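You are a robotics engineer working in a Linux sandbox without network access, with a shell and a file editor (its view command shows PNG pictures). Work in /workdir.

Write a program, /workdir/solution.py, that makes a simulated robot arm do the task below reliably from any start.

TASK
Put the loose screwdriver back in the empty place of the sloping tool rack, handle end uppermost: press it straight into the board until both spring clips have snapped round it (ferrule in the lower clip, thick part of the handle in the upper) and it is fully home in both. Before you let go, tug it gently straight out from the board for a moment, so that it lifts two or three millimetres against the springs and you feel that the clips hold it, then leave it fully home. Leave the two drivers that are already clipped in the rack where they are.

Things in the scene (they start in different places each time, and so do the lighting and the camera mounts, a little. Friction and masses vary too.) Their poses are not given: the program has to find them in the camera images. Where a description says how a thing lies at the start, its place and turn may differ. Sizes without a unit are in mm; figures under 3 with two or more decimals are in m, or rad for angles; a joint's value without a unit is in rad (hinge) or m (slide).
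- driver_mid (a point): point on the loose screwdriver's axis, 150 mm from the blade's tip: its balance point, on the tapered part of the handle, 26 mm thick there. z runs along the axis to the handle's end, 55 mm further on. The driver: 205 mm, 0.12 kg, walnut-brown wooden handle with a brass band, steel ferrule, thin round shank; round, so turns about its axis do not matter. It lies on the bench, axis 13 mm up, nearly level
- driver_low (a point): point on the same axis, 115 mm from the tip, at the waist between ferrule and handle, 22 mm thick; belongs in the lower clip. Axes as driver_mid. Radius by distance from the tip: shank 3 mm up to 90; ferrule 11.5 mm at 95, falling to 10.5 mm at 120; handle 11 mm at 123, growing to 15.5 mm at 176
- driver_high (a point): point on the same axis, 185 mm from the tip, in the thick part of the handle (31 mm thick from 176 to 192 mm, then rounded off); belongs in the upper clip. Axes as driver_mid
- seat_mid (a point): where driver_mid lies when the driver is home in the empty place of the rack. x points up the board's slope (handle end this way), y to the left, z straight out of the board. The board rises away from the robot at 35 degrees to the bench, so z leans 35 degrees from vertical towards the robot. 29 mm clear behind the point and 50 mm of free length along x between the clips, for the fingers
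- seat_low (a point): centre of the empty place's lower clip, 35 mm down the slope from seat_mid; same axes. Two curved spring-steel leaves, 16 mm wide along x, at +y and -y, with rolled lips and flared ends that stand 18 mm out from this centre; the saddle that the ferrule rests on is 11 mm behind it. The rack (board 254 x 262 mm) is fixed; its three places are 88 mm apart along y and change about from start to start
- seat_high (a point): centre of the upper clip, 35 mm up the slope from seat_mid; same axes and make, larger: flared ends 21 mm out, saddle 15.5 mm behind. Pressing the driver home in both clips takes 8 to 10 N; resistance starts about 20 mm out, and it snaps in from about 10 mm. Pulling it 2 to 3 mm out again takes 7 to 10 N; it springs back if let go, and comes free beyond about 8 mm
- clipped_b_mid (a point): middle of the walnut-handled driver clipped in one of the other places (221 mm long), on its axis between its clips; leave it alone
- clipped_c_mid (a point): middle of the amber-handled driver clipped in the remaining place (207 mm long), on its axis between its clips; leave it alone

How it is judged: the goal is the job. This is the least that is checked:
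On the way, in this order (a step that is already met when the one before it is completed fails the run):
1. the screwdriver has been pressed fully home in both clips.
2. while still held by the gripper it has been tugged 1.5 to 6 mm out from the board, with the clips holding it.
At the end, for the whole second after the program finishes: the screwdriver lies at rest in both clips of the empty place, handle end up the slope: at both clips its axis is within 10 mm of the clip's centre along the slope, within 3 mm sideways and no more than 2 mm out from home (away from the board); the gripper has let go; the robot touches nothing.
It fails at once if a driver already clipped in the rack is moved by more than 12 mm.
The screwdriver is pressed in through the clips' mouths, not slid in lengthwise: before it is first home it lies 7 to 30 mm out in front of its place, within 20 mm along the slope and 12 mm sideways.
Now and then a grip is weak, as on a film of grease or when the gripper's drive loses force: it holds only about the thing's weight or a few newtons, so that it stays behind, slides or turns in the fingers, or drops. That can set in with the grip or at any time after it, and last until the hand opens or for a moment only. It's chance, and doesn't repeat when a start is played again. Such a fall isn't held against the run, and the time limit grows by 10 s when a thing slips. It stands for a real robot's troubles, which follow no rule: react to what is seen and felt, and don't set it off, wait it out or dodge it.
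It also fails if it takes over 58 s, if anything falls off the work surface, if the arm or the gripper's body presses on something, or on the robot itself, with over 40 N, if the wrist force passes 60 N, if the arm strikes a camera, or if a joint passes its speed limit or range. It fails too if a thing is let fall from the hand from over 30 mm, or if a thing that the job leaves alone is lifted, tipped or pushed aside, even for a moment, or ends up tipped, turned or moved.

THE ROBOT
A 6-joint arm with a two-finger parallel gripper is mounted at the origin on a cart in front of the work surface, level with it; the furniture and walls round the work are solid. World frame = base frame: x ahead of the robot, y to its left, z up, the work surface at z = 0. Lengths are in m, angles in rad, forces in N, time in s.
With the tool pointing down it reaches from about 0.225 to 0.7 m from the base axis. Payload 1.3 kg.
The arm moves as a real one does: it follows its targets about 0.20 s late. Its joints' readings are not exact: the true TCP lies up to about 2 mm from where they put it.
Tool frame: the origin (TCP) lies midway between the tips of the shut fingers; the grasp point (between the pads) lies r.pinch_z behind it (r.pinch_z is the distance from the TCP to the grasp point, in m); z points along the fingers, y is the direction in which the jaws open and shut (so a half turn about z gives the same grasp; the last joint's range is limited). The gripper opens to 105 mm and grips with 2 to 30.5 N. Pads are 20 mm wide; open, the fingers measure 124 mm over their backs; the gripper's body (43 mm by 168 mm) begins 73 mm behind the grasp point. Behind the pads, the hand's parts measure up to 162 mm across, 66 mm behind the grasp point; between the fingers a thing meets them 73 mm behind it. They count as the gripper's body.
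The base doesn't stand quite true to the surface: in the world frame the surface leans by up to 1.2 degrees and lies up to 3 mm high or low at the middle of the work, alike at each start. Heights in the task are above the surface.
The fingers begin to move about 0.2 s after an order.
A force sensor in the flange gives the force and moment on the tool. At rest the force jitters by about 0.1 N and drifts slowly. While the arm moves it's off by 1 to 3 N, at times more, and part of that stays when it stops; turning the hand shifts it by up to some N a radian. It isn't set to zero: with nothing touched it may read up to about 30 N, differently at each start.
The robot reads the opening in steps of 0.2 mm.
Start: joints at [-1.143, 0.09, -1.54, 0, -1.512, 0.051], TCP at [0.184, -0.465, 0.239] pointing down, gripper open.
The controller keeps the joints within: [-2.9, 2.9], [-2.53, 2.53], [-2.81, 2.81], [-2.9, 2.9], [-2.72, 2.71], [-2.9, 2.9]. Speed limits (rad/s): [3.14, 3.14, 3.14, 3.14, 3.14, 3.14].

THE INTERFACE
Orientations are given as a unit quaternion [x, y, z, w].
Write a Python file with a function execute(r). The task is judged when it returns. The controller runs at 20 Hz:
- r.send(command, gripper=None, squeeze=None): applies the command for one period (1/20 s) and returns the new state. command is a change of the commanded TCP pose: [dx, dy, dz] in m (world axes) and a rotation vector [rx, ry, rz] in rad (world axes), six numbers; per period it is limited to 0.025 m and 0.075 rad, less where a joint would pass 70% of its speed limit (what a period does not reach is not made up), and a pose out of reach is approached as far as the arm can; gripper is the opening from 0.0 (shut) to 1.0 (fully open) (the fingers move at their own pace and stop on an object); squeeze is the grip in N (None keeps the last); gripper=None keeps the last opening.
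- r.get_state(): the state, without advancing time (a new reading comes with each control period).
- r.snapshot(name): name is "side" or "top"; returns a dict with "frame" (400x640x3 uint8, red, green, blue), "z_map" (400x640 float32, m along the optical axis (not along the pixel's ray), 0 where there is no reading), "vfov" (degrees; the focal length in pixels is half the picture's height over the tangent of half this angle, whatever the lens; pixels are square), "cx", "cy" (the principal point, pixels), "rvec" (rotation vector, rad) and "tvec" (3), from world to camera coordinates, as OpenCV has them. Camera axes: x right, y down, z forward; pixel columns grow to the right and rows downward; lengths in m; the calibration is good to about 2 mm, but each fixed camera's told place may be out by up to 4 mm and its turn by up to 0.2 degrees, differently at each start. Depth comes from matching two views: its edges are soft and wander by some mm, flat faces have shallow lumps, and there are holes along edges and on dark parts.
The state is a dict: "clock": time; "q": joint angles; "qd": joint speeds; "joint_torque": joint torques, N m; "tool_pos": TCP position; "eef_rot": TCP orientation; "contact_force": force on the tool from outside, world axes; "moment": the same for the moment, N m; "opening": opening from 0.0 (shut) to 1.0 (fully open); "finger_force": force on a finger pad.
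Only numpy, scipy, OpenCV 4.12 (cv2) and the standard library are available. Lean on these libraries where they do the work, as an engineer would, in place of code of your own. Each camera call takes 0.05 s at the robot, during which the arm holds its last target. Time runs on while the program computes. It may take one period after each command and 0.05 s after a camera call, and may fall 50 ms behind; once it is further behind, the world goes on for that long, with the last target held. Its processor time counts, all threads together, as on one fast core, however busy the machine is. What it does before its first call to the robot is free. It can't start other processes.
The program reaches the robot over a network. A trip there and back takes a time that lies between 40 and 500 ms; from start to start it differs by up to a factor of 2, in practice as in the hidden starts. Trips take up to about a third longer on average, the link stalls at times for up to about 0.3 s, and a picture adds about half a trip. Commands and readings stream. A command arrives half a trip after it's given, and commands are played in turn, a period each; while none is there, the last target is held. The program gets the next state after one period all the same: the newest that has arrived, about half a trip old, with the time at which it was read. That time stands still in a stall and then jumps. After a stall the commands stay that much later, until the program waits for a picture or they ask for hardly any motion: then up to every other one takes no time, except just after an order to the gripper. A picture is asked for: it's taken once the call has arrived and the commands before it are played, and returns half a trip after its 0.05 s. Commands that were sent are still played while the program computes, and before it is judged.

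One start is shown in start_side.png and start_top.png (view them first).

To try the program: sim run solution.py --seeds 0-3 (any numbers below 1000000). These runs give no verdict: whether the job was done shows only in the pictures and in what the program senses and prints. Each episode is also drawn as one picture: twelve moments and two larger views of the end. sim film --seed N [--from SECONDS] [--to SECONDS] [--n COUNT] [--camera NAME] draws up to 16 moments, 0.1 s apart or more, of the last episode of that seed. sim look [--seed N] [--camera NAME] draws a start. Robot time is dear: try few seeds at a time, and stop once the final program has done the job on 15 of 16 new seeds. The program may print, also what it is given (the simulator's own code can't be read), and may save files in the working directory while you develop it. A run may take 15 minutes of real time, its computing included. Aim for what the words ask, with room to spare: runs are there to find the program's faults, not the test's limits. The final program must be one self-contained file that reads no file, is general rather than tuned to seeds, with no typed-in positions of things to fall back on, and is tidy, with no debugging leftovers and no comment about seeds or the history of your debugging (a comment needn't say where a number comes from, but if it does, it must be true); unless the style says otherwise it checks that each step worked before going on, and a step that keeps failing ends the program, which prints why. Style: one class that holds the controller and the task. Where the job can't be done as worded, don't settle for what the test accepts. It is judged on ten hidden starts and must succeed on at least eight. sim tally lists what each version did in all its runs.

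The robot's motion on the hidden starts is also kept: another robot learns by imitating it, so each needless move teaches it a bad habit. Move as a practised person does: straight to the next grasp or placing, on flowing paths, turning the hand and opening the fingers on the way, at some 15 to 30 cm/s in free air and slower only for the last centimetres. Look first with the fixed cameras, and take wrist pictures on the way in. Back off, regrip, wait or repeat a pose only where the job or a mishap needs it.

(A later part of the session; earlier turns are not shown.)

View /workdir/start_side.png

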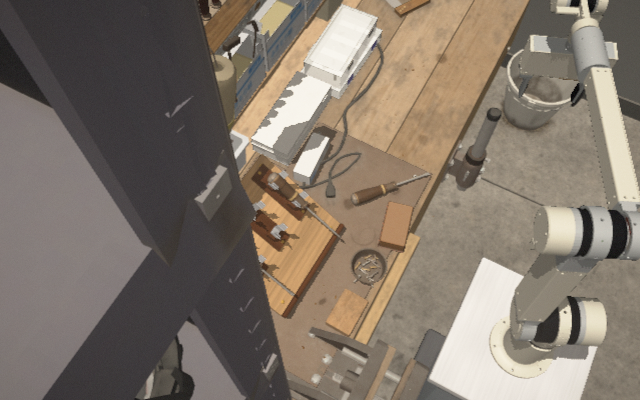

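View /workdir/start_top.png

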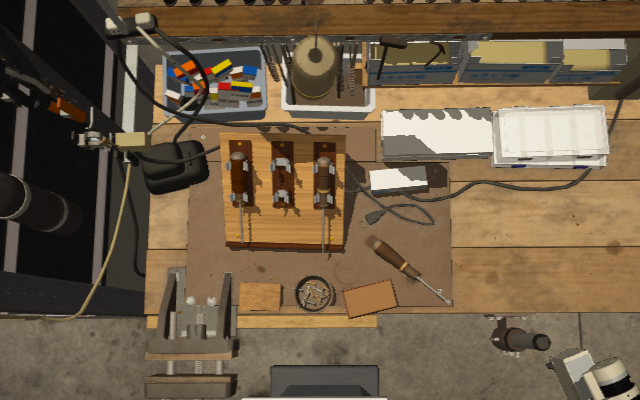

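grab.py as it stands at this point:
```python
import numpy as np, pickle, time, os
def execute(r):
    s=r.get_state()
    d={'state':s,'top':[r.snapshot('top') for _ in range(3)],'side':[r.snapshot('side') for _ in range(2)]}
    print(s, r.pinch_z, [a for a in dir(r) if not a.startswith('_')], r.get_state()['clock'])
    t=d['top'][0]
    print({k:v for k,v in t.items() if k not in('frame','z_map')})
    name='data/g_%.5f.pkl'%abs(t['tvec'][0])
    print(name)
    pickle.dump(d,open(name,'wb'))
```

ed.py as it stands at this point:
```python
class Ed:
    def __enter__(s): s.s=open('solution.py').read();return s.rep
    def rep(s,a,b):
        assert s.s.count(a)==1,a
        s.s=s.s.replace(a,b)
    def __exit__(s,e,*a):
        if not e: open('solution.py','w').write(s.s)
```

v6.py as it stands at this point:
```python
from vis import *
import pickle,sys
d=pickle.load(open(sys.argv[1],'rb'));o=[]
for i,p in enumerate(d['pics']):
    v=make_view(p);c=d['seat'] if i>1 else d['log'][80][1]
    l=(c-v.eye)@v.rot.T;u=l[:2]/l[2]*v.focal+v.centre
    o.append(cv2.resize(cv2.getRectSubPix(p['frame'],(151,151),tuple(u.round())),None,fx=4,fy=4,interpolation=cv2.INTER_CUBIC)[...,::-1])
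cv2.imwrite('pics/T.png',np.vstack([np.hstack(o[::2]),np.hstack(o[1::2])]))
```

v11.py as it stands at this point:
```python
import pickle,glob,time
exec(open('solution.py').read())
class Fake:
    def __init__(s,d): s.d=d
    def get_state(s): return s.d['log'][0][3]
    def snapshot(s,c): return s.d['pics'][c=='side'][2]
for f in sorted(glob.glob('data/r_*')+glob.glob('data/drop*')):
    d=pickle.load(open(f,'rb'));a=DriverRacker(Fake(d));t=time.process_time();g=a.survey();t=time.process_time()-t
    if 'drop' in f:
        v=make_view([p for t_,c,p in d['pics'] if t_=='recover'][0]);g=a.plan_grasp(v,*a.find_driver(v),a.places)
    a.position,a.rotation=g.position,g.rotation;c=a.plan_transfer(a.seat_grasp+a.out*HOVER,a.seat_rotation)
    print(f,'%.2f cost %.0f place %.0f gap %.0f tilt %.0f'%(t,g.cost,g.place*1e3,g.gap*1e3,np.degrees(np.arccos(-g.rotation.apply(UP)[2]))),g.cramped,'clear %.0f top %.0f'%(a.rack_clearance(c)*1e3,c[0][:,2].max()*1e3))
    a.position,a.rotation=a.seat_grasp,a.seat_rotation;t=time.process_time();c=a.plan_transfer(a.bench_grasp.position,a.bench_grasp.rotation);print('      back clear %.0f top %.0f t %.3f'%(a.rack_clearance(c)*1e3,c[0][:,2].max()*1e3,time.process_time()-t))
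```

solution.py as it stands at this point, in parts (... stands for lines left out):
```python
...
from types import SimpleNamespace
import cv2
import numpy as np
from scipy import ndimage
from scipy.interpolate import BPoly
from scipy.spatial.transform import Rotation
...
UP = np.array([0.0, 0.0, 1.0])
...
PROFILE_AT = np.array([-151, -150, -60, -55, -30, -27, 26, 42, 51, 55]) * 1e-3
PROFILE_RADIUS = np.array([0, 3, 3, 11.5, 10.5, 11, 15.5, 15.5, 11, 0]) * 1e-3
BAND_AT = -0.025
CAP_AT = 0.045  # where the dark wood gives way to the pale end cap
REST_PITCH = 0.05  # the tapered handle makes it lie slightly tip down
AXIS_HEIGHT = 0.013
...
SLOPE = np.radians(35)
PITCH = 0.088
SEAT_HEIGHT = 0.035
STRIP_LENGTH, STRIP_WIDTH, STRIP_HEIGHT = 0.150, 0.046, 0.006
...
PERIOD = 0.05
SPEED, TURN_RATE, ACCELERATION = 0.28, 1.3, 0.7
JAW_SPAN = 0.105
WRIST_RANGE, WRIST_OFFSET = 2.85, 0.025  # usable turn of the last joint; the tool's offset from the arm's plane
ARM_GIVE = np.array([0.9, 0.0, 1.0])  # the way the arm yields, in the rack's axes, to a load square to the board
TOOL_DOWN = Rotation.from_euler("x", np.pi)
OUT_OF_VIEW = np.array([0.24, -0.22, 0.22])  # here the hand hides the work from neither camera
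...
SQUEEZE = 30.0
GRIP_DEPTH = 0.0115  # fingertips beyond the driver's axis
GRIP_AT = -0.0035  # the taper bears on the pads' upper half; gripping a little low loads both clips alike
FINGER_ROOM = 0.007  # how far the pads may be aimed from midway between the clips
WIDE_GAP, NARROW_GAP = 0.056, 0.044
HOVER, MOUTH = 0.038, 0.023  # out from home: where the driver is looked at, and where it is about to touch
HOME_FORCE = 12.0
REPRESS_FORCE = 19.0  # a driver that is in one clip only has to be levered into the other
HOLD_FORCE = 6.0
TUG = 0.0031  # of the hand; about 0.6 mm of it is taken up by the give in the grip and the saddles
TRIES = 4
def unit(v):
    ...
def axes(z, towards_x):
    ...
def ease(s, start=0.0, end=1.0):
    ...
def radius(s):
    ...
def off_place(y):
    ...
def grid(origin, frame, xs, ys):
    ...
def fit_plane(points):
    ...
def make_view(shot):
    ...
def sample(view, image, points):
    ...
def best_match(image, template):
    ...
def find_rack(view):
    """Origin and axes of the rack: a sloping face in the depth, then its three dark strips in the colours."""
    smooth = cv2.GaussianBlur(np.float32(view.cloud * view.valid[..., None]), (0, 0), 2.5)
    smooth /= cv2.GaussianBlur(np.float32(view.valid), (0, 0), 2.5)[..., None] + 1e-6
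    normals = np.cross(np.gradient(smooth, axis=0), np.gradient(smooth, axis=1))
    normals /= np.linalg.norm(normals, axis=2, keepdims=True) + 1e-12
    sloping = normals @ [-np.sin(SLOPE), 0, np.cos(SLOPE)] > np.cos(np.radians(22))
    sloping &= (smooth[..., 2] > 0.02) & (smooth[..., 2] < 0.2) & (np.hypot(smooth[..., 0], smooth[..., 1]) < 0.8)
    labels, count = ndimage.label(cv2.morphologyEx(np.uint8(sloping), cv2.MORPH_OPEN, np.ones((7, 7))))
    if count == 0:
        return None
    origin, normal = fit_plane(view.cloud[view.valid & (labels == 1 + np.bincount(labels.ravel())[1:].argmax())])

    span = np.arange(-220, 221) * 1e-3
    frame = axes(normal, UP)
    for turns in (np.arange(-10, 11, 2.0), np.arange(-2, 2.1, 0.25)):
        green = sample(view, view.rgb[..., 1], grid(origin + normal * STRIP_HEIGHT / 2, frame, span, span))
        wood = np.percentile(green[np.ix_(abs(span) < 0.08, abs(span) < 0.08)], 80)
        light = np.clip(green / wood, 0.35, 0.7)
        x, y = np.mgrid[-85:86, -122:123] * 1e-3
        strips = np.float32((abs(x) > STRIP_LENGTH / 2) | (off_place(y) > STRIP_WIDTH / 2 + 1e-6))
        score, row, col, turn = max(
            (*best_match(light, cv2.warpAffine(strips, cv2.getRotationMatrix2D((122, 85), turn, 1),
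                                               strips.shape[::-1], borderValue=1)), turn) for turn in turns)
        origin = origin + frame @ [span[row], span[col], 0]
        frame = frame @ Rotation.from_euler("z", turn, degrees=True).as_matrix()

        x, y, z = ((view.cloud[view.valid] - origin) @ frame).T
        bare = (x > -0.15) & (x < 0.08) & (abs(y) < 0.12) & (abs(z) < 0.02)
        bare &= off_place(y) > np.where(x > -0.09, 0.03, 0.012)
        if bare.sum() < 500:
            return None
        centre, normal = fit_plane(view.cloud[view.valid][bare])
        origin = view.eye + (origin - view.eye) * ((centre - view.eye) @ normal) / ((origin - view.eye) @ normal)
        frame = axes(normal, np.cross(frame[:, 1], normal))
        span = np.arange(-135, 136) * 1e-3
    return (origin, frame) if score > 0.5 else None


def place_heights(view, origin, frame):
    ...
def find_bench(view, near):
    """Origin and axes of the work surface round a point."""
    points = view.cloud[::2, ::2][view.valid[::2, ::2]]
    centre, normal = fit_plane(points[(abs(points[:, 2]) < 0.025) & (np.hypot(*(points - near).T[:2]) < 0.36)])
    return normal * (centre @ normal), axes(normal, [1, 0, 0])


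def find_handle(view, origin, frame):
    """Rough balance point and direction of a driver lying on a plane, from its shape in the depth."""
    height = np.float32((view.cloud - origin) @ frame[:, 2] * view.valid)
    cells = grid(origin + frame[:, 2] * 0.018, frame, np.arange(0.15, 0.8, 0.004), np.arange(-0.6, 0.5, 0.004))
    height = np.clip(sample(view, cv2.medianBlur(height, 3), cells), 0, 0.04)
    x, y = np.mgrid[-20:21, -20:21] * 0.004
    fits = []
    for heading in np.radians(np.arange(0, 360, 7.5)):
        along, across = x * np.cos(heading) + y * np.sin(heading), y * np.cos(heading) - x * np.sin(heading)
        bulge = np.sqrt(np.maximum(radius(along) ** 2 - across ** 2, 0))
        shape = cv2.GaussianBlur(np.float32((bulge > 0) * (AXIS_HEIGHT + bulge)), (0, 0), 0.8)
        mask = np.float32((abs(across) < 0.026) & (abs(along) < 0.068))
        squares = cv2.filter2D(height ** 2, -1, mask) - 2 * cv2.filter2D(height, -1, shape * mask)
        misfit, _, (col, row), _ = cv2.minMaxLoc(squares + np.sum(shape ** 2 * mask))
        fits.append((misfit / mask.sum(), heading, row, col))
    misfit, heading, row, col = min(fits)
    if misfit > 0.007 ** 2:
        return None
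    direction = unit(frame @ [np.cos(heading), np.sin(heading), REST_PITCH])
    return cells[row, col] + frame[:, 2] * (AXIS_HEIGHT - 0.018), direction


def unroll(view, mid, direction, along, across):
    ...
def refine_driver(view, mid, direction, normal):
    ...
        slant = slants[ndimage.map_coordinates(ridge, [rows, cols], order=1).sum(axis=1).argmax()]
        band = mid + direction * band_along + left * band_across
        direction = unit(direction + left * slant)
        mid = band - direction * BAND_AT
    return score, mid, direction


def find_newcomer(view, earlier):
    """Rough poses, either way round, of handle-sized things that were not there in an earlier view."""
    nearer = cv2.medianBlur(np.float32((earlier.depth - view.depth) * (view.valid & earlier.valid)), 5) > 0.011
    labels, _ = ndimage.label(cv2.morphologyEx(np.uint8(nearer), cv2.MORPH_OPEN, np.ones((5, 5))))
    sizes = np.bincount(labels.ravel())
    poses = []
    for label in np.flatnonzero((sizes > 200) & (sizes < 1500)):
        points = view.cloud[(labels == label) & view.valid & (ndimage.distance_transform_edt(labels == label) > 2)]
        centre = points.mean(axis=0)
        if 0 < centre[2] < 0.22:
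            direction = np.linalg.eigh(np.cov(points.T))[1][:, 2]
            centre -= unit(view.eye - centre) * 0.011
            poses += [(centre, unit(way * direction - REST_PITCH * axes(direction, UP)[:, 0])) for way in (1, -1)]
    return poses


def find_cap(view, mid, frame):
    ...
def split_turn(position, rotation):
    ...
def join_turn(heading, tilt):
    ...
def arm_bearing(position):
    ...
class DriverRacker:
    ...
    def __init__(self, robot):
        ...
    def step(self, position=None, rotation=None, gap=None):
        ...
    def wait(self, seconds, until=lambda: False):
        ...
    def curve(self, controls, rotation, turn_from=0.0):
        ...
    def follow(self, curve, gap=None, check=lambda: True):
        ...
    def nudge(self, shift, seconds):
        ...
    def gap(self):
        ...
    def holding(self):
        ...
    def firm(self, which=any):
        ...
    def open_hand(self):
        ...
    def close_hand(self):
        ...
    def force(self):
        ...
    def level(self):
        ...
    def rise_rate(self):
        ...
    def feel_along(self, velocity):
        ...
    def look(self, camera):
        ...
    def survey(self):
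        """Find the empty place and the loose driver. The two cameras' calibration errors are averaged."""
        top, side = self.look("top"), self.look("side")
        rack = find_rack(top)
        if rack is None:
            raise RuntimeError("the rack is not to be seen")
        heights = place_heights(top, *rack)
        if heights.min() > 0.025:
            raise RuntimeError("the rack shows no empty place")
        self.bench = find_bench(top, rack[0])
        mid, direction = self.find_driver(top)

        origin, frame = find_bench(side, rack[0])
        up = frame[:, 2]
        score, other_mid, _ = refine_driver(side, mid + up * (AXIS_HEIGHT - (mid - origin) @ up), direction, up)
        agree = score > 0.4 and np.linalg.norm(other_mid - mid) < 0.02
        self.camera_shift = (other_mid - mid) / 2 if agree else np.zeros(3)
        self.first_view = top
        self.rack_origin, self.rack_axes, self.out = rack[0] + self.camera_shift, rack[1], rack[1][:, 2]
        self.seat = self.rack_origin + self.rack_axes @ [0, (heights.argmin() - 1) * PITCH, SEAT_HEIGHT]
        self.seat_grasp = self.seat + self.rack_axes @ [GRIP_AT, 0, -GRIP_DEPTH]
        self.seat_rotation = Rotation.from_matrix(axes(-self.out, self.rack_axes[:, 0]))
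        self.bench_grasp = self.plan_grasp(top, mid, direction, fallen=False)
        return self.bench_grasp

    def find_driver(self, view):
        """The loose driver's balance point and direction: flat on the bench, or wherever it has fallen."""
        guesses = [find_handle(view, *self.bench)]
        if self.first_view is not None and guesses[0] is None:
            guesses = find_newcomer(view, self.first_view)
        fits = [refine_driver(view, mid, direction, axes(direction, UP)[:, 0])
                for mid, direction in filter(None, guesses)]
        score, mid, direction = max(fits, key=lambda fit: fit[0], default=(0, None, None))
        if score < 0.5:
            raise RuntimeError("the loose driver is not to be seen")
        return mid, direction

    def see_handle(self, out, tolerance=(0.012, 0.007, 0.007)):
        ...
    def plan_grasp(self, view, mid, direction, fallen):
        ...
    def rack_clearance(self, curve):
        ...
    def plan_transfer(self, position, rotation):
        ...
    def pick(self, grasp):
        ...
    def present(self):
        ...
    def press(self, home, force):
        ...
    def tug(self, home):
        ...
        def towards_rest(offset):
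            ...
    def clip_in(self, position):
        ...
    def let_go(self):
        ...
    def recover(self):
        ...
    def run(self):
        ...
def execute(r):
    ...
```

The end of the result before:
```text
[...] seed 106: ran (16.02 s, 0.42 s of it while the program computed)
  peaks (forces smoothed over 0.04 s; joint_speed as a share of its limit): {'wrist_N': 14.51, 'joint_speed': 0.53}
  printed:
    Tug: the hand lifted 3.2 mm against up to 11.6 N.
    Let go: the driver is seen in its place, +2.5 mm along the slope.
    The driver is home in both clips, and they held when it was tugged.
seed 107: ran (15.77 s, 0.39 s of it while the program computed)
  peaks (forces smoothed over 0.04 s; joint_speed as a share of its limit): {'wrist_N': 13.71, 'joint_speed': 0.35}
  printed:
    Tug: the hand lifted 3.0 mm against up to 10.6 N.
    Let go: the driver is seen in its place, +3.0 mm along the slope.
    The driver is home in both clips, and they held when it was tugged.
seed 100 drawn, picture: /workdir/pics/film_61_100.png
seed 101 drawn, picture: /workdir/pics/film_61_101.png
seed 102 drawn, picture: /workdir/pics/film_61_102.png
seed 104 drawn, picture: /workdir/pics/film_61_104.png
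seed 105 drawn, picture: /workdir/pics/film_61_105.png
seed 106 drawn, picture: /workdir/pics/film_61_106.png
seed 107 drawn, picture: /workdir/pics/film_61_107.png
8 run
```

```bash
cd /workdir; cat > grab.py <<'E'
import pickle
def execute(r):
    s=r.get_state();t=r.snapshot('top');n='data/g_%.0f.pkl'%(abs(t['tvec'][0])*1e6);print(n)
    pickle.dump(dict(log=[(0,0,0,s)],pics=[('','top',t),('','side',r.snapshot('side'))]),open(n,'wb'))
E
sim run grab.py --seeds 103 | grep data/; sim run grab.py --seeds 200-229 | grep -c data/
cat > v12.py <<'E'
import pickle,glob
exec(open('solution.py').read().replace("    if misfit > 0.007 ** 2:","    print('misfit %.1f'%(misfit**.5*1e3),end=' ')\n    if 0:").replace("    return (origin, frame) if","    print('rack %.2f'%score,end=' ')\n    return (origin, frame) if"))
np.set_printoptions(suppress=True,precision=0);o=[]
for f in sorted(glob.glob('data/g_*')):
    print(f,end=' ');v=make_view(pickle.load(open(f,'rb'))['pics'][0][2]);r=find_rack(v);b=find_bench(v,r[0]);m,u=find_handle(v,*b);s,m2,u2=refine_driver(v,m,u,b[1][:,2])
    print('band %.2f'%s,m2*1e3,'%.0f'%np.degrees(np.arctan2(u2[1],u2[0])),(m2-m)*1e3,place_heights(v,*r)*1e3)
    im=np.uint8(v.rgb[110:330,190:490,::-1]).copy();l=(np.array([m2-.15*u2,m2])-v.eye)@v.rot.T
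    for q in l[:,:2]/l[:,2:]*v.focal+v.centre-[190,110]: cv2.circle(im,tuple(map(round,q)),2,(0,255,0),-1)
    cv2.putText(im,f[7:-4],(0,15),0,.5,(255,255,0));o.append(im)
o+=[o[0]*0]*(-len(o)%6)
cv2.imwrite('pics/T.png',np.vstack([np.hstack(o[i:i+6]) for i in range(0,len(o),6)]))
E
python3 v12.py
```

View /workdir/pics/T.png

```text
    data/g_60582.pkl
30
data/g_31036.pkl rack 0.79 misfit 3.0 band 0.89 [ 447. -256.   16.] 105 [ 1. -8. -1.] [43. 48.  7.]
data/g_35020.pkl rack 0.77 misfit 3.1 band 0.89 [ 488. -202.    4.] 84 [ 2. -6. -0.] [ 6. 46. 49.]
data/g_35301.pkl rack 0.76 misfit 3.7 band 0.91 [ 479. -232.    8.] 139 [ 5. -8. -1.] [ 8. 47. 46.]
data/g_36397.pkl rack 0.74 misfit 3.8 band 0.85 [ 545. -134.    9.] -142 [ 7. -2. -0.] [48. 45.  6.]
data/g_37431.pkl rack 0.85 misfit 2.9 band 0.89 [ 481. -186.   10.] 126 [ 3. -6. -0.] [47. 48.  8.]
data/g_39476.pkl rack 0.78 misfit 4.9 band 0.90 [ 527. -177.   11.] 82 [ -3. -13.  -1.] [47.  8. 47.]
data/g_39568.pkl rack 0.77 misfit 3.1 band 0.89 [ 467. -133.   13.] 70 [ 1. -9. -1.] [ 6. 51. 46.]
data/g_40709.pkl rack 0.77 misfit 3.4 band 0.93 [ 547. -215.    6.] -42 [-3.  5. -0.] [48. 47.  7.]
data/g_41184.pkl rack 0.71 misfit 3.5 band 0.91 [ 436. -247.   10.] -142 [ 1. -3. -0.] [46.  7. 50.]
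data/g_41618.pkl rack 0.67 misfit 3.7 band 0.84 [ 545. -302.   12.] -13 [-5. -2. -0.] [47. 50.  7.]
data/g_43500.pkl rack 0.76 misfit 3.4 band 0.90 [ 419. -244.   14.] -163 [ 9.  0. -0.] [ 7. 44. 48.]
data/g_45366.pkl rack 0.77 misfit 4.0 band 0.91 [ 539. -223.    9.] 99 [ 1. -7. -0.] [44. 48.  6.]
data/g_48848.pkl rack 0.76 misfit 4.5 band 0.89 [ 553. -173.   13.] 94 [ 3. -5. -0.] [ 8. 50. 45.]
data/g_48874.pkl rack 0.73 misfit 2.8 band 0.92 [ 451. -207.   13.] 12 [-3. -3. -0.] [49. 46.  8.]
data/g_48898.pkl rack 0.82 misfit 3.3 band 0.91 [ 477. -282.   10.] -12 [-1. -2. -0.] [48.  7. 45.]
data/g_56076.pkl rack 0.77 misfit 3.2 band 0.93 [ 402. -219.   12.] 23 [-5. -6. -0.] [ 5. 47. 44.]
data/g_59797.pkl rack 0.83 misfit 6.8 band 0.92 [589. -97.   2.] 12 [-17.  -5.  -1.] [ 7. 47. 46.]
data/g_60582.pkl rack 0.83 misfit 8.4 band 0.87 [ 444. -393.    5.] -34 [-2. -1. -0.] [47. 44.  6.]
data/g_60867.pkl rack 0.85 misfit 5.0 band 0.92 [ 619. -120.    4.] 82 [ 1. -4. -0.] [49. 46.  7.]
data/g_63446.pkl rack 0.80 misfit 3.0 band 0.83 [ 503. -295.    7.] -14 [ 1. -3.  0.] [ 5. 48. 42.]
data/g_64397.pkl rack 0.80 misfit 5.5 band 0.92 [ 556. -175.    7.] 57 [ 2. -3. -0.] [45.  6. 49.]
data/g_64975.pkl rack 0.76 misfit 4.9 band 0.91 [ 499. -141.    3.] -159 [ 1. -1. -0.] [47. 49.  6.]
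data/g_65456.pkl rack 0.78 misfit 3.2 band 0.93 [ 481. -283.    6.] -14 [-5.  1. -0.] [ 7. 47. 48.]
data/g_65514.pkl rack 0.78 misfit 3.8 band 0.91 [ 464. -179.    6.] 84 [ -2. -11.  -1.] [46. 47.  4.]
data/g_67405.pkl rack 0.73 misfit 3.9 band 0.91 [ 554. -216.    8.] 71 [-0. -8. -1.] [45. 46.  7.]
data/g_74786.pkl rack 0.80 misfit 3.6 band 0.90 [ 461. -244.   12.] 121 [-1. -4. -0.] [ 4. 47. 49.]
data/g_76161.pkl rack 0.70 misfit 3.6 band 0.87 [ 491. -158.    5.] 60 [  1. -10.  -1.] [51. 45.  6.]
data/g_78190.pkl rack 0.73 misfit 4.2 band 0.88 [ 517. -211.    6.] 83 [ 3. -3. -0.] [ 6. 48. 50.]
data/g_78784.pkl rack 0.81 misfit 4.0 band 0.89 [ 494. -196.   14.] 46 [ 4. -3. -0.] [50.  7. 47.]
data/g_83018.pkl rack 0.82 misfit 6.2 band 0.87 [ 525. -122.   17.] 107 [-1. -6. -0.] [48.  8. 45.]
data/g_83422.pkl rack 0.82 misfit 3.5 band 0.92 [ 541. -220.    3.] -117 [ 3.  5. -0.] [45. 49.  7.]
```

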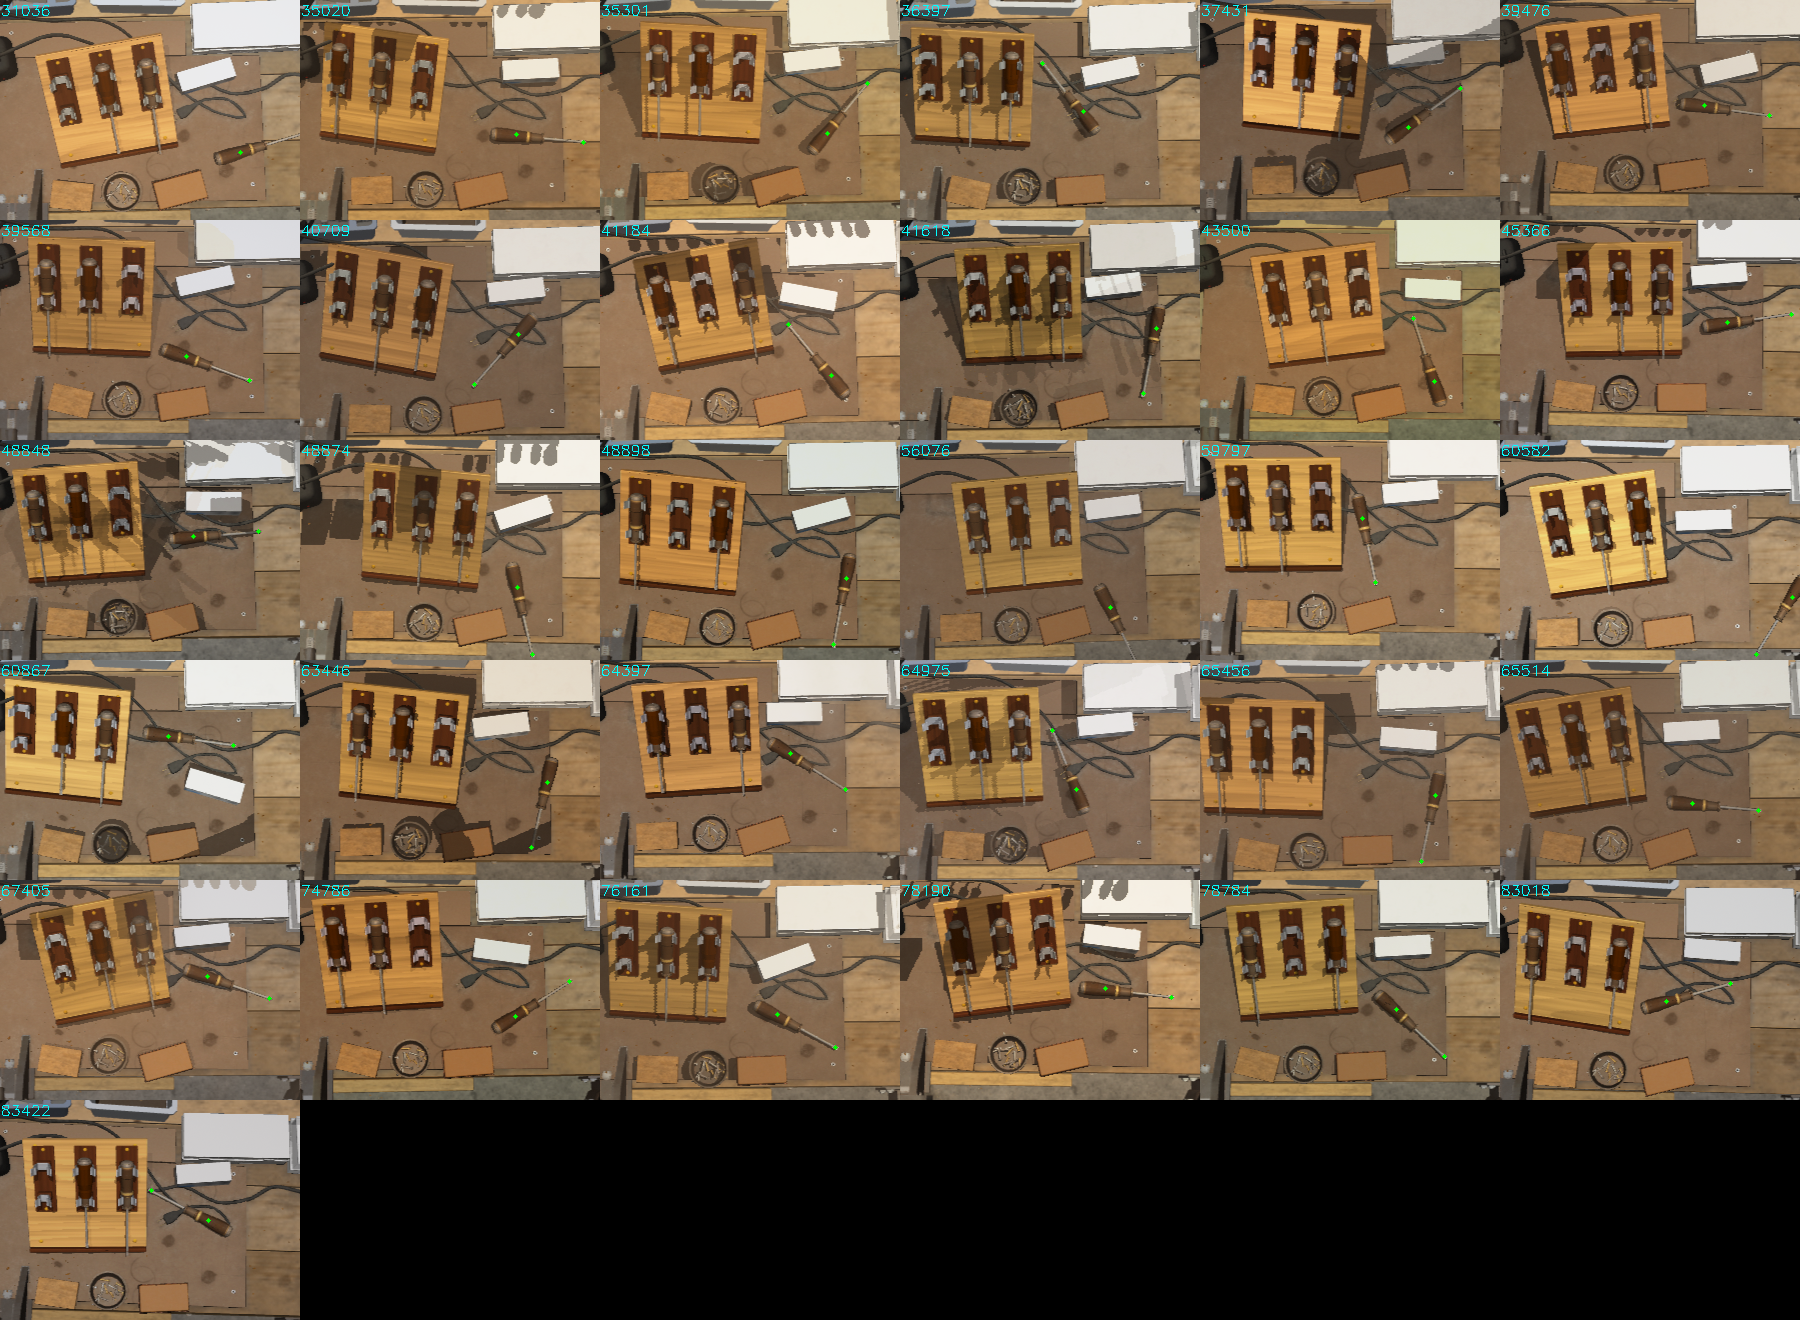

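```bash
cd /workdir; cat > v13.py <<'E'
import pickle,glob,os
exec(open('solution.py').read().replace("    if misfit > 0.007 ** 2:","    if 0:"))
np.set_printoptions(suppress=True,precision=1)
for sd,f in zip([103]+list(range(200,230)),sorted(glob.glob('data/g_*'),key=os.path.getmtime)):
    print(f,end=' ');P=pickle.load(open(f,'rb'))['pics'];v=make_view(P[0][2]);r=find_rack(v);b=find_bench(v,r[0]);m,u=find_handle(v,*b)
    for v in(v,make_view(P[1][2])):
        b=find_bench(v,r[0]);up=b[1][:,2];s,m,u=refine_driver(v,m+up*(AXIS_HEIGHT-(m-b[0])@up),u,up)
        z,y,x=((v.cloud[v.valid]-m)@axes(u,UP)).T;k=(abs(y)<.007)&(abs(z)<.04);e=z-radius(x)
        ring=(abs(x)<.06)&(abs(y)>.024)&(abs(y)<.05)
        print(np.array([np.median(e[k&(x>a)&(x<c)]) for a,c in((-.05,.04),(-.05,-.015),(.01,.04))])*1e3,'ground %.1f'%(np.median((v.cloud[v.valid][ring]-b[0])@up)*1e3),end='   ')
    print()
E
python3 v13.py
```

```text
data/g_60582.pkl [-13.8 -13.3 -14.4] ground -15.1   [-17.  -17.1 -17.1] ground -16.2   
data/g_63446.pkl [ 0.3 -0.9 -0.4] ground -7.0   [-4.6 -3.  -9.1] ground -4.5   
data/g_83422.pkl [-0.8 -1.2 -1.1] ground 0.1   [-5.2 -3.9 -4.7] ground -1.2   
data/g_78784.pkl [-1.3 -2.4 -0.1] ground -0.5   [-8.  -4.9 -9. ] ground -0.4   
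data/g_83018.pkl [ 0.3  1.3 -0.5] ground 0.6   [-2.1 -2.  -2.9] ground -0.4   
data/g_60867.pkl [-0.5 -2.4  1.4] ground 0.5   [-3.8 -5.7 -2. ] ground -0.4   
data/g_37431.pkl [-2.1 -3.3 -0. ] ground -0.7   [-13.2 -11.7 -12.7] ground 0.6   
data/g_76161.pkl [-2.1 -1.5 -3.4] ground -1.3   [-5.2 -4.6 -5.6] ground 0.3   
data/g_41618.pkl [-1.4  0.5 -2.7] ground -7.0   [-9.1 -9.6 -2.3] ground -4.2   
data/g_59797.pkl [2.  2.7 1.7] ground 1.1   [-4.  -3.3 -4.6] ground 3.0   
data/g_40709.pkl [-1.1 -2.   2. ] ground 0.7   [-2.6 -2.5 -2.9] ground 0.9   
data/g_74786.pkl [-4.3 -3.6 -5. ] ground -1.0   [ -8.1  -7.3 -10.3] ground 0.7   
data/g_64975.pkl [-0.9  0.5 -2.2] ground -1.0   [-2.2 -2.2 -1.9] ground -0.4   
data/g_39476.pkl [-1.7 -0.7 -1.8] ground 0.9   [-4.  -3.4 -4. ] ground 0.5   
data/g_39568.pkl [-1.2 -3.8  0.8] ground -0.7   [ -6.4  -3.  -10.7] ground -0.6   
data/g_31036.pkl [-1.3 -1.3 -1.9] ground -0.6   [-3.6 -4.4 -3.9] ground -0.3   
data/g_78190.pkl [-1.9 -2.9 -0.8] ground 1.0   [-6.3 -7.2 -6.3] ground 0.1   
data/g_45366.pkl [-0.8 -1.2 -0.6] ground 0.7   [-15.6  -9.3 -20.2] ground 0.9   
data/g_64397.pkl [-1.8 -0.7 -2.9] ground 2.1   [-2.  -4.6 -1. ] ground 2.4   
data/g_48848.pkl [-0.9  0.9 -3. ] ground -0.4   [-2.2 -1.  -3.5] ground 0.5   
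data/g_67405.pkl [-2.5 -1.1 -3. ] ground 0.4   [-2.2  0.8 -3.9] ground 0.9   
data/g_41184.pkl [-1.7 -2.9 -0.8] ground -1.2   [-2.2 -1.8 -2.4] ground -0.3   
data/g_56076.pkl [-1.3 -0.7 -1.6] ground 0.2   [-2.5 -1.5 -3.7] ground -0.1   
data/g_65514.pkl [-1.5 -2.  -1. ] ground -1.2   [-2.5 -1.4 -3.4] ground -1.7   
data/g_36397.pkl [-4.3 -7.4 -3.7] ground -0.5   [-5.4 -8.6 -4.9] ground 0.4   
data/g_35020.pkl [-2.8 -2.4 -3.5] ground -1.4   [-6.7 -5.7 -5.5] ground 0.1   
data/g_48898.pkl [-2.1 -1.7 -2.8] ground -6.5   [-2.8 -2.7 -4.4] ground -1.8   
data/g_43500.pkl [-3.8 -5.3 -3.5] ground -1.2   [-4.2 -3.9 -5.1] ground -1.8   
data/g_65456.pkl [-1.5 -2.8 -1.3] ground -5.1   [-3.1 -2.1 -6.7] ground -2.2   
data/g_48874.pkl [-1.7 -1.6 -1.1] ground -0.8   [-2.7 -2.1 -2.9] ground 0.1   
data/g_35301.pkl [-1.1 -2.8  1.4] ground 0.1   [-2.4 -1.2 -2.6] ground -1.4
```

```bash
cd /workdir; python3 - <<'E'
from ed import Ed
with Ed() as rep:
    rep('''def find_handle(view, origin, frame):
    """Rough balance point and direction of a driver lying on a plane, from its shape in the depth."""''','''def find_handles(view, origin, frame):
    """Rough balance points and directions of what looks in the depth like a driver lying on the bench."""''')
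    rep("""    height = np.clip(sample(view, cv2.medianBlur(height, 3), cells), 0, 0.04)
""","""    height = np.maximum(sample(view, cv2.medianBlur(height, 3), cells), -0.025)
    ground = cv2.morphologyEx(cv2.blur(height, (3, 3)), cv2.MORPH_OPEN, np.ones((13, 13)))
    height = np.clip(height - np.minimum(ground + 0.002, 0), 0, 0.04)  # the bench is lower beside the mat
""")
    rep("""    misfit, heading, row, col = min(fits)
    if misfit > 0.007 ** 2:
        return None
    direction = unit(frame @ [np.cos(heading), np.sin(heading), REST_PITCH])
    return cells[row, col] + frame[:, 2] * (AXIS_HEIGHT - 0.018), direction
""","""    misfit, heading = np.min(misfits, axis=0), headings[np.argmin(misfits, axis=0)]
    spots = zip(*np.nonzero((misfit == ndimage.minimum_filter(misfit, 21)) & (misfit < 0.009 ** 2)))
    return [(cells[spot] + frame[:, 2] * (AXIS_HEIGHT - 0.018),
             unit(frame @ [np.cos(heading[spot]), np.sin(heading[spot]), REST_PITCH]))
            for spot in sorted(spots, key=lambda spot: misfit[spot])[:3]]
""")
    rep("""    fits = []
    for heading in np.radians(np.arange(0, 360, 7.5)):""","""    headings, misfits = np.radians(np.arange(0, 360, 7.5)), []
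    for heading in headings:""")
    rep("""        misfit, _, (col, row), _ = cv2.minMaxLoc(squares + np.sum(shape ** 2 * mask))
        fits.append((misfit / mask.sum(), heading, row, col))
""","""        misfits.append((squares + np.sum(shape ** 2 * mask)) / mask.sum())
""")
    rep("def find_newcomer(",'''def settle_driver(view, mid, direction):
    """Correct a driver's supposed height and pitch where the depth along its crest clearly says otherwise."""
    frame = axes(direction, UP)
    above, across, along = ((view.cloud[view.valid] - mid) @ frame).T
    excess = above - radius(along) + 0.0016  # the soft depth rounds the crest off
    crest = (abs(across) < 0.007) & (abs(excess) < 0.03)
    parts = [excess[crest & (abs(along - centre) < 0.018)] for centre in (-0.03, 0.025)]
    if min(map(len, parts)) < 20:
        return mid, direction
    ferrule, handle = map(np.median, parts)
    if abs(ferrule + handle) / 2 > 0.0045:
        mid = mid + (view.eye - mid) * (ferrule + handle) / 2 / ((view.eye - mid) @ frame[:, 0])
    if abs(handle - ferrule) > 0.0055:
        direction = unit(direction + frame[:, 0] * (handle - ferrule) / 0.055)
    return mid, direction


def find_newcomer(''')
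    rep("""        guesses = [find_handle(view, *self.bench)]
        if self.first_view is not None and guesses[0] is None:
            guesses = find_newcomer(view, self.first_view)
        fits = [refine_driver(view, mid, direction, axes(direction, UP)[:, 0])
                for mid, direction in filter(None, guesses)]
        score, mid, direction = max(fits, key=lambda fit: fit[0], default=(0, None, None))
        if score < 0.5:
            raise RuntimeError("the loose driver is not to be seen")
        return mid, direction
""","""        def refined(guesses):
            return [refine_driver(view, mid, direction, axes(direction, UP)[:, 0]) for mid, direction in guesses]

        fits = refined(find_handles(view, *self.bench))
        if self.first_view is not None and not any(fit[0] > 0.8 for fit in fits):
            fits += refined(find_newcomer(view, self.first_view))
        score, mid, direction = max(fits, key=lambda fit: fit[0], default=(0, None, None))
        if score < 0.68:
            raise RuntimeError("the loose driver is not to be seen")
        return settle_driver(view, mid, direction)
""")
    rep("""        up = frame[:, 2]
""","""        up, height = frame[:, 2], (mid - self.bench[0]) @ self.bench[1][:, 2]
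""")
    rep("mid + up * (AXIS_HEIGHT - (mid","mid + up * (height - (mid")
E
cat > v11.py <<'E'
import pickle,glob,time,os
exec(open('solution.py').read().replace("        if score < 0.68:","        print(np.round([f[0] for f in fits],2),'dz %.0f'%((settle_driver(view,mid,direction)[0]-mid)[2]*1e3),end=' ')\n        if score < 0.68:"))
np.set_printoptions(suppress=True,precision=2)
class Fake:
    def __init__(s,d): s.d=d
    def get_state(s): return s.d['log'][0][3]
    def snapshot(s,c): return s.d['pics'][c=='side'][2]
for f in sorted(glob.glob('data/[gr]_*')):
    print(f[5:-4],end=' ');d=pickle.load(open(f,'rb'));a=DriverRacker(Fake(d));t=time.process_time();g=a.survey();t=time.process_time()-t
    a.position,a.rotation=g.position,g.rotation;c=a.plan_transfer(a.seat_grasp+a.out*HOVER,a.seat_rotation)
    print('%.2f cost %.0f gap %.0f tilt %.0f'%(t,g.cost,g.gap*1e3,np.degrees(np.arccos(-g.rotation.apply(UP)[2]))),g.cramped,'clear %.0f top %.0f'%(a.rack_clearance(c)*1e3,c[0][:,2].max()*1e3),(a.camera_shift*1e3).round())
E
OMP_NUM_THREADS=1 python3 v11.py
```

```text
g_31036 [0.89 0.46 0.32] dz 0 0.63 cost 1 gap 56 tilt 4 False clear 44 top 196 [-1.  1. -5.]
g_35020 [0.89] dz 0 0.60 cost 1 gap 56 tilt 4 False clear 30 top 188 [ 2. -1.  1.]
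g_35301 [0.91] dz 0 0.59 cost 3 gap 57 tilt 4 False clear 36 top 192 [-0. -5.  0.]
g_36397 [0.85 0.43 0.3 ] dz 0 0.64 cost 0 gap 56 tilt 3 False clear -11 top 237 [-0. -1.  1.]
g_37431 [0.89 0.45 0.4 ] dz 0 0.64 cost 0 gap 56 tilt 4 False clear 36 top 196 [-2. -2. -3.]
g_39476 [0.9  0.43 0.43] dz 0 0.66 cost 0 gap 56 tilt 4 False clear 28 top 195 [-0. -2. -2.]
g_39568 [0.89 0.33 0.43] dz 0 0.61 cost 0 gap 56 tilt 3 False clear 26 top 193 [-1. -5. -4.]
g_40709 [0.93 0.46 0.25] dz 0 0.65 cost 0 gap 56 tilt 2 False clear 25 top 197 [3. 1. 2.]
g_41184 [0.91 0.26 0.24] dz 0 0.63 cost 0 gap 56 tilt 3 False clear 27 top 207 [ 1. -4. -2.]
g_41618 [0.84] dz 0 0.62 cost 1 gap 56 tilt 2 False clear 38 top 195 [ 1. -4. -4.]
g_43500 [0.9  0.44 0.4 ] dz 0 0.64 cost 1 gap 56 tilt 3 False clear 22 top 196 [-5. -0. -1.]
g_45366 [0.91 0.34] dz 0 0.60 cost 0 gap 56 tilt 4 False clear 29 top 198 [ 3. -4.  1.]
g_48848 [0.89 0.41] dz 0 0.57 cost 1 gap 56 tilt 4 False clear 33 top 198 [-0.  1.  0.]
g_48874 [0.92 0.41 0.43] dz 0 0.59 cost 0 gap 56 tilt 3 False clear 37 top 198 [-0. -3. -3.]
g_48898 [0.9  0.32] dz 0 0.59 cost 2 gap 56 tilt 2 False clear 30 top 195 [ 2. -2. -1.]
g_56076 [0.93 0.48 0.53] dz 0 0.58 cost 1 gap 56 tilt 3 False clear 32 top 194 [ 2. -1. -1.]
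g_59797 [0.92 0.35 0.42] dz 0 0.59 cost 58 gap 56 tilt 24 True clear 29 top 190 [ 3. -1.  6.]
g_60582 [0.86 0.42] dz -12 0.57 cost 0 gap 56 tilt 2 False clear 48 top 194 [0. 0. 0.]
g_60867 [0.92 0.36 0.45] dz 0 0.60 cost 3 gap 56 tilt 3 False clear 32 top 236 [-5.  2.  4.]
g_63446 [0.83 0.36] dz 0 0.56 cost 14 gap 56 tilt 3 True clear 37 top 192 [-1. -7.  0.]
g_64397 [0.92 0.29 0.41] dz 0 0.59 cost 1 gap 56 tilt 4 False clear 25 top 195 [-2. -5.  1.]
g_64975 [0.91 0.55 0.29] dz 0 0.58 cost 1 gap 56 tilt 3 False clear 9 top 279 [-2.  1.  5.]
g_65456 [0.93 0.44 0.54] dz 0 0.63 cost 0 gap 56 tilt 2 False clear 43 top 192 [ 1. -3.  2.]
g_65514 [0.91 0.59] dz 0 0.63 cost 0 gap 56 tilt 3 False clear 31 top 193 [ 1. -2.  2.]
g_67405 [0.91 0.42 0.43] dz 0 0.58 cost 0 gap 56 tilt 4 False clear 24 top 197 [ 3. -2.  1.]
g_74786 [0.9  0.42 0.43] dz 0 0.64 cost 0 gap 56 tilt 4 False clear 49 top 193 [-3.  2. -0.]
g_76161 [0.87] dz 0 0.59 cost 0 gap 56 tilt 3 False clear 34 top 199 [2. 0. 7.]
g_78190 [0.88 0.47] dz 0 0.58 cost 0 gap 56 tilt 4 False clear 27 top 195 [4. 1. 4.]
g_78784 [0.89 0.28 0.25] dz 0 0.61 cost 3 gap 56 tilt 3 False clear 41 top 197 [-0. -0. -3.]
g_83018 [0.87 0.4 ] dz 0 0.58 cost 1 gap 56 tilt 3 False clear 16 top 198 [-0.  3. -4.]
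g_83422 [0.92 0.48 0.48] dz 0 0.62 cost 2 gap 56 tilt 2 False clear -4 top 236 [1. 1. 4.]
r_3547 [0.91 0.46] dz 0 0.62 cost 0 gap 56 tilt 4 False clear 34 top 191 [ 1. -2. -1.]
r_3675 [0.92 0.46 0.46] dz 0 0.62 cost 0 gap 56 tilt 4 False clear 27 top 200 [-4. -1.  0.]
r_3691 [0.9  0.4  0.48] dz 0 0.64 cost 2 gap 56 tilt 3 False clear 48 top 192 [ 2. -4. -2.]
r_3822 [0.91 0.43 0.43] dz 0 0.60 cost 0 gap 56 tilt 3 False clear 32 top 197 [ 2.  2. -2.]
r_4112 [0.89 0.39 0.53] dz 0 0.65 cost 0 gap 56 tilt 3 False clear 42 top 192 [ 2. -5. -0.]
r_4234 [0.89 0.44] dz 0 0.59 cost 0 gap 56 tilt 3 False clear 35 top 194 [ 1. -3. -3.]
r_4343 [0.9  0.4  0.37] dz 0 0.58 cost 1 gap 58 tilt 4 False clear 37 top 190 [-3.  1. -2.]
r_4383 [0.93 0.37 0.46] dz 0 0.64 cost 0 gap 56 tilt 3 False clear 28 top 194 [-2.  0. -2.]
r_4550 [0.92 0.46] dz 0 0.62 cost 0 gap 56 tilt 2 False clear 44 top 193 [ 0.  0. -1.]
r_4731 [0.85 0.25] dz 0 0.60 cost 0 gap 56 tilt 4 False clear 24 top 193 [-0. -0.  2.]
r_4754 [0.89 0.37 0.45] dz 0 0.61 cost 1 gap 56 tilt 4 False clear 25 top 207 [ 2. -3. -2.]
r_4947 [0.89 0.36 0.44] dz 0 0.62 cost 0 gap 56 tilt 2 False clear 33 top 194 [ 0. -4. -0.]
r_5009 [0.91 0.44] dz 0 0.60 cost 0 gap 56 tilt 2 False clear 26 top 196 [ 3. -1. -2.]
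r_5190 [0.9  0.59 0.4 ] dz 0 0.62 cost 2 gap 56 tilt 2 False clear 14 top 197 [ 2. -5. -0.]
r_5693 [0.91 0.36 0.3 ] dz 0 0.63 cost 0 gap 56 tilt 2 False clear 16 top 197 [7. 1. 2.]
r_6124 [0.92 0.41 0.43] dz 0 0.61 cost 3 gap 56 tilt 2 False clear 23 top 194 [-0.  1. -3.]
r_7073 [0.9  0.89 0.42] dz 0 0.59 cost 1 gap 56 tilt 2 False clear 15 top 196 [-2.  1.  5.]
r_7460 [0.92 0.42] dz 0 0.62 cost 0 gap 56 tilt 3 False clear 27 top 194 [-0.  1.  0.]
r_7511 [0.89 0.49] dz 0 0.58 cost 0 gap 56 tilt 4 False clear 22 top 199 [ 1. -1. -1.]
```

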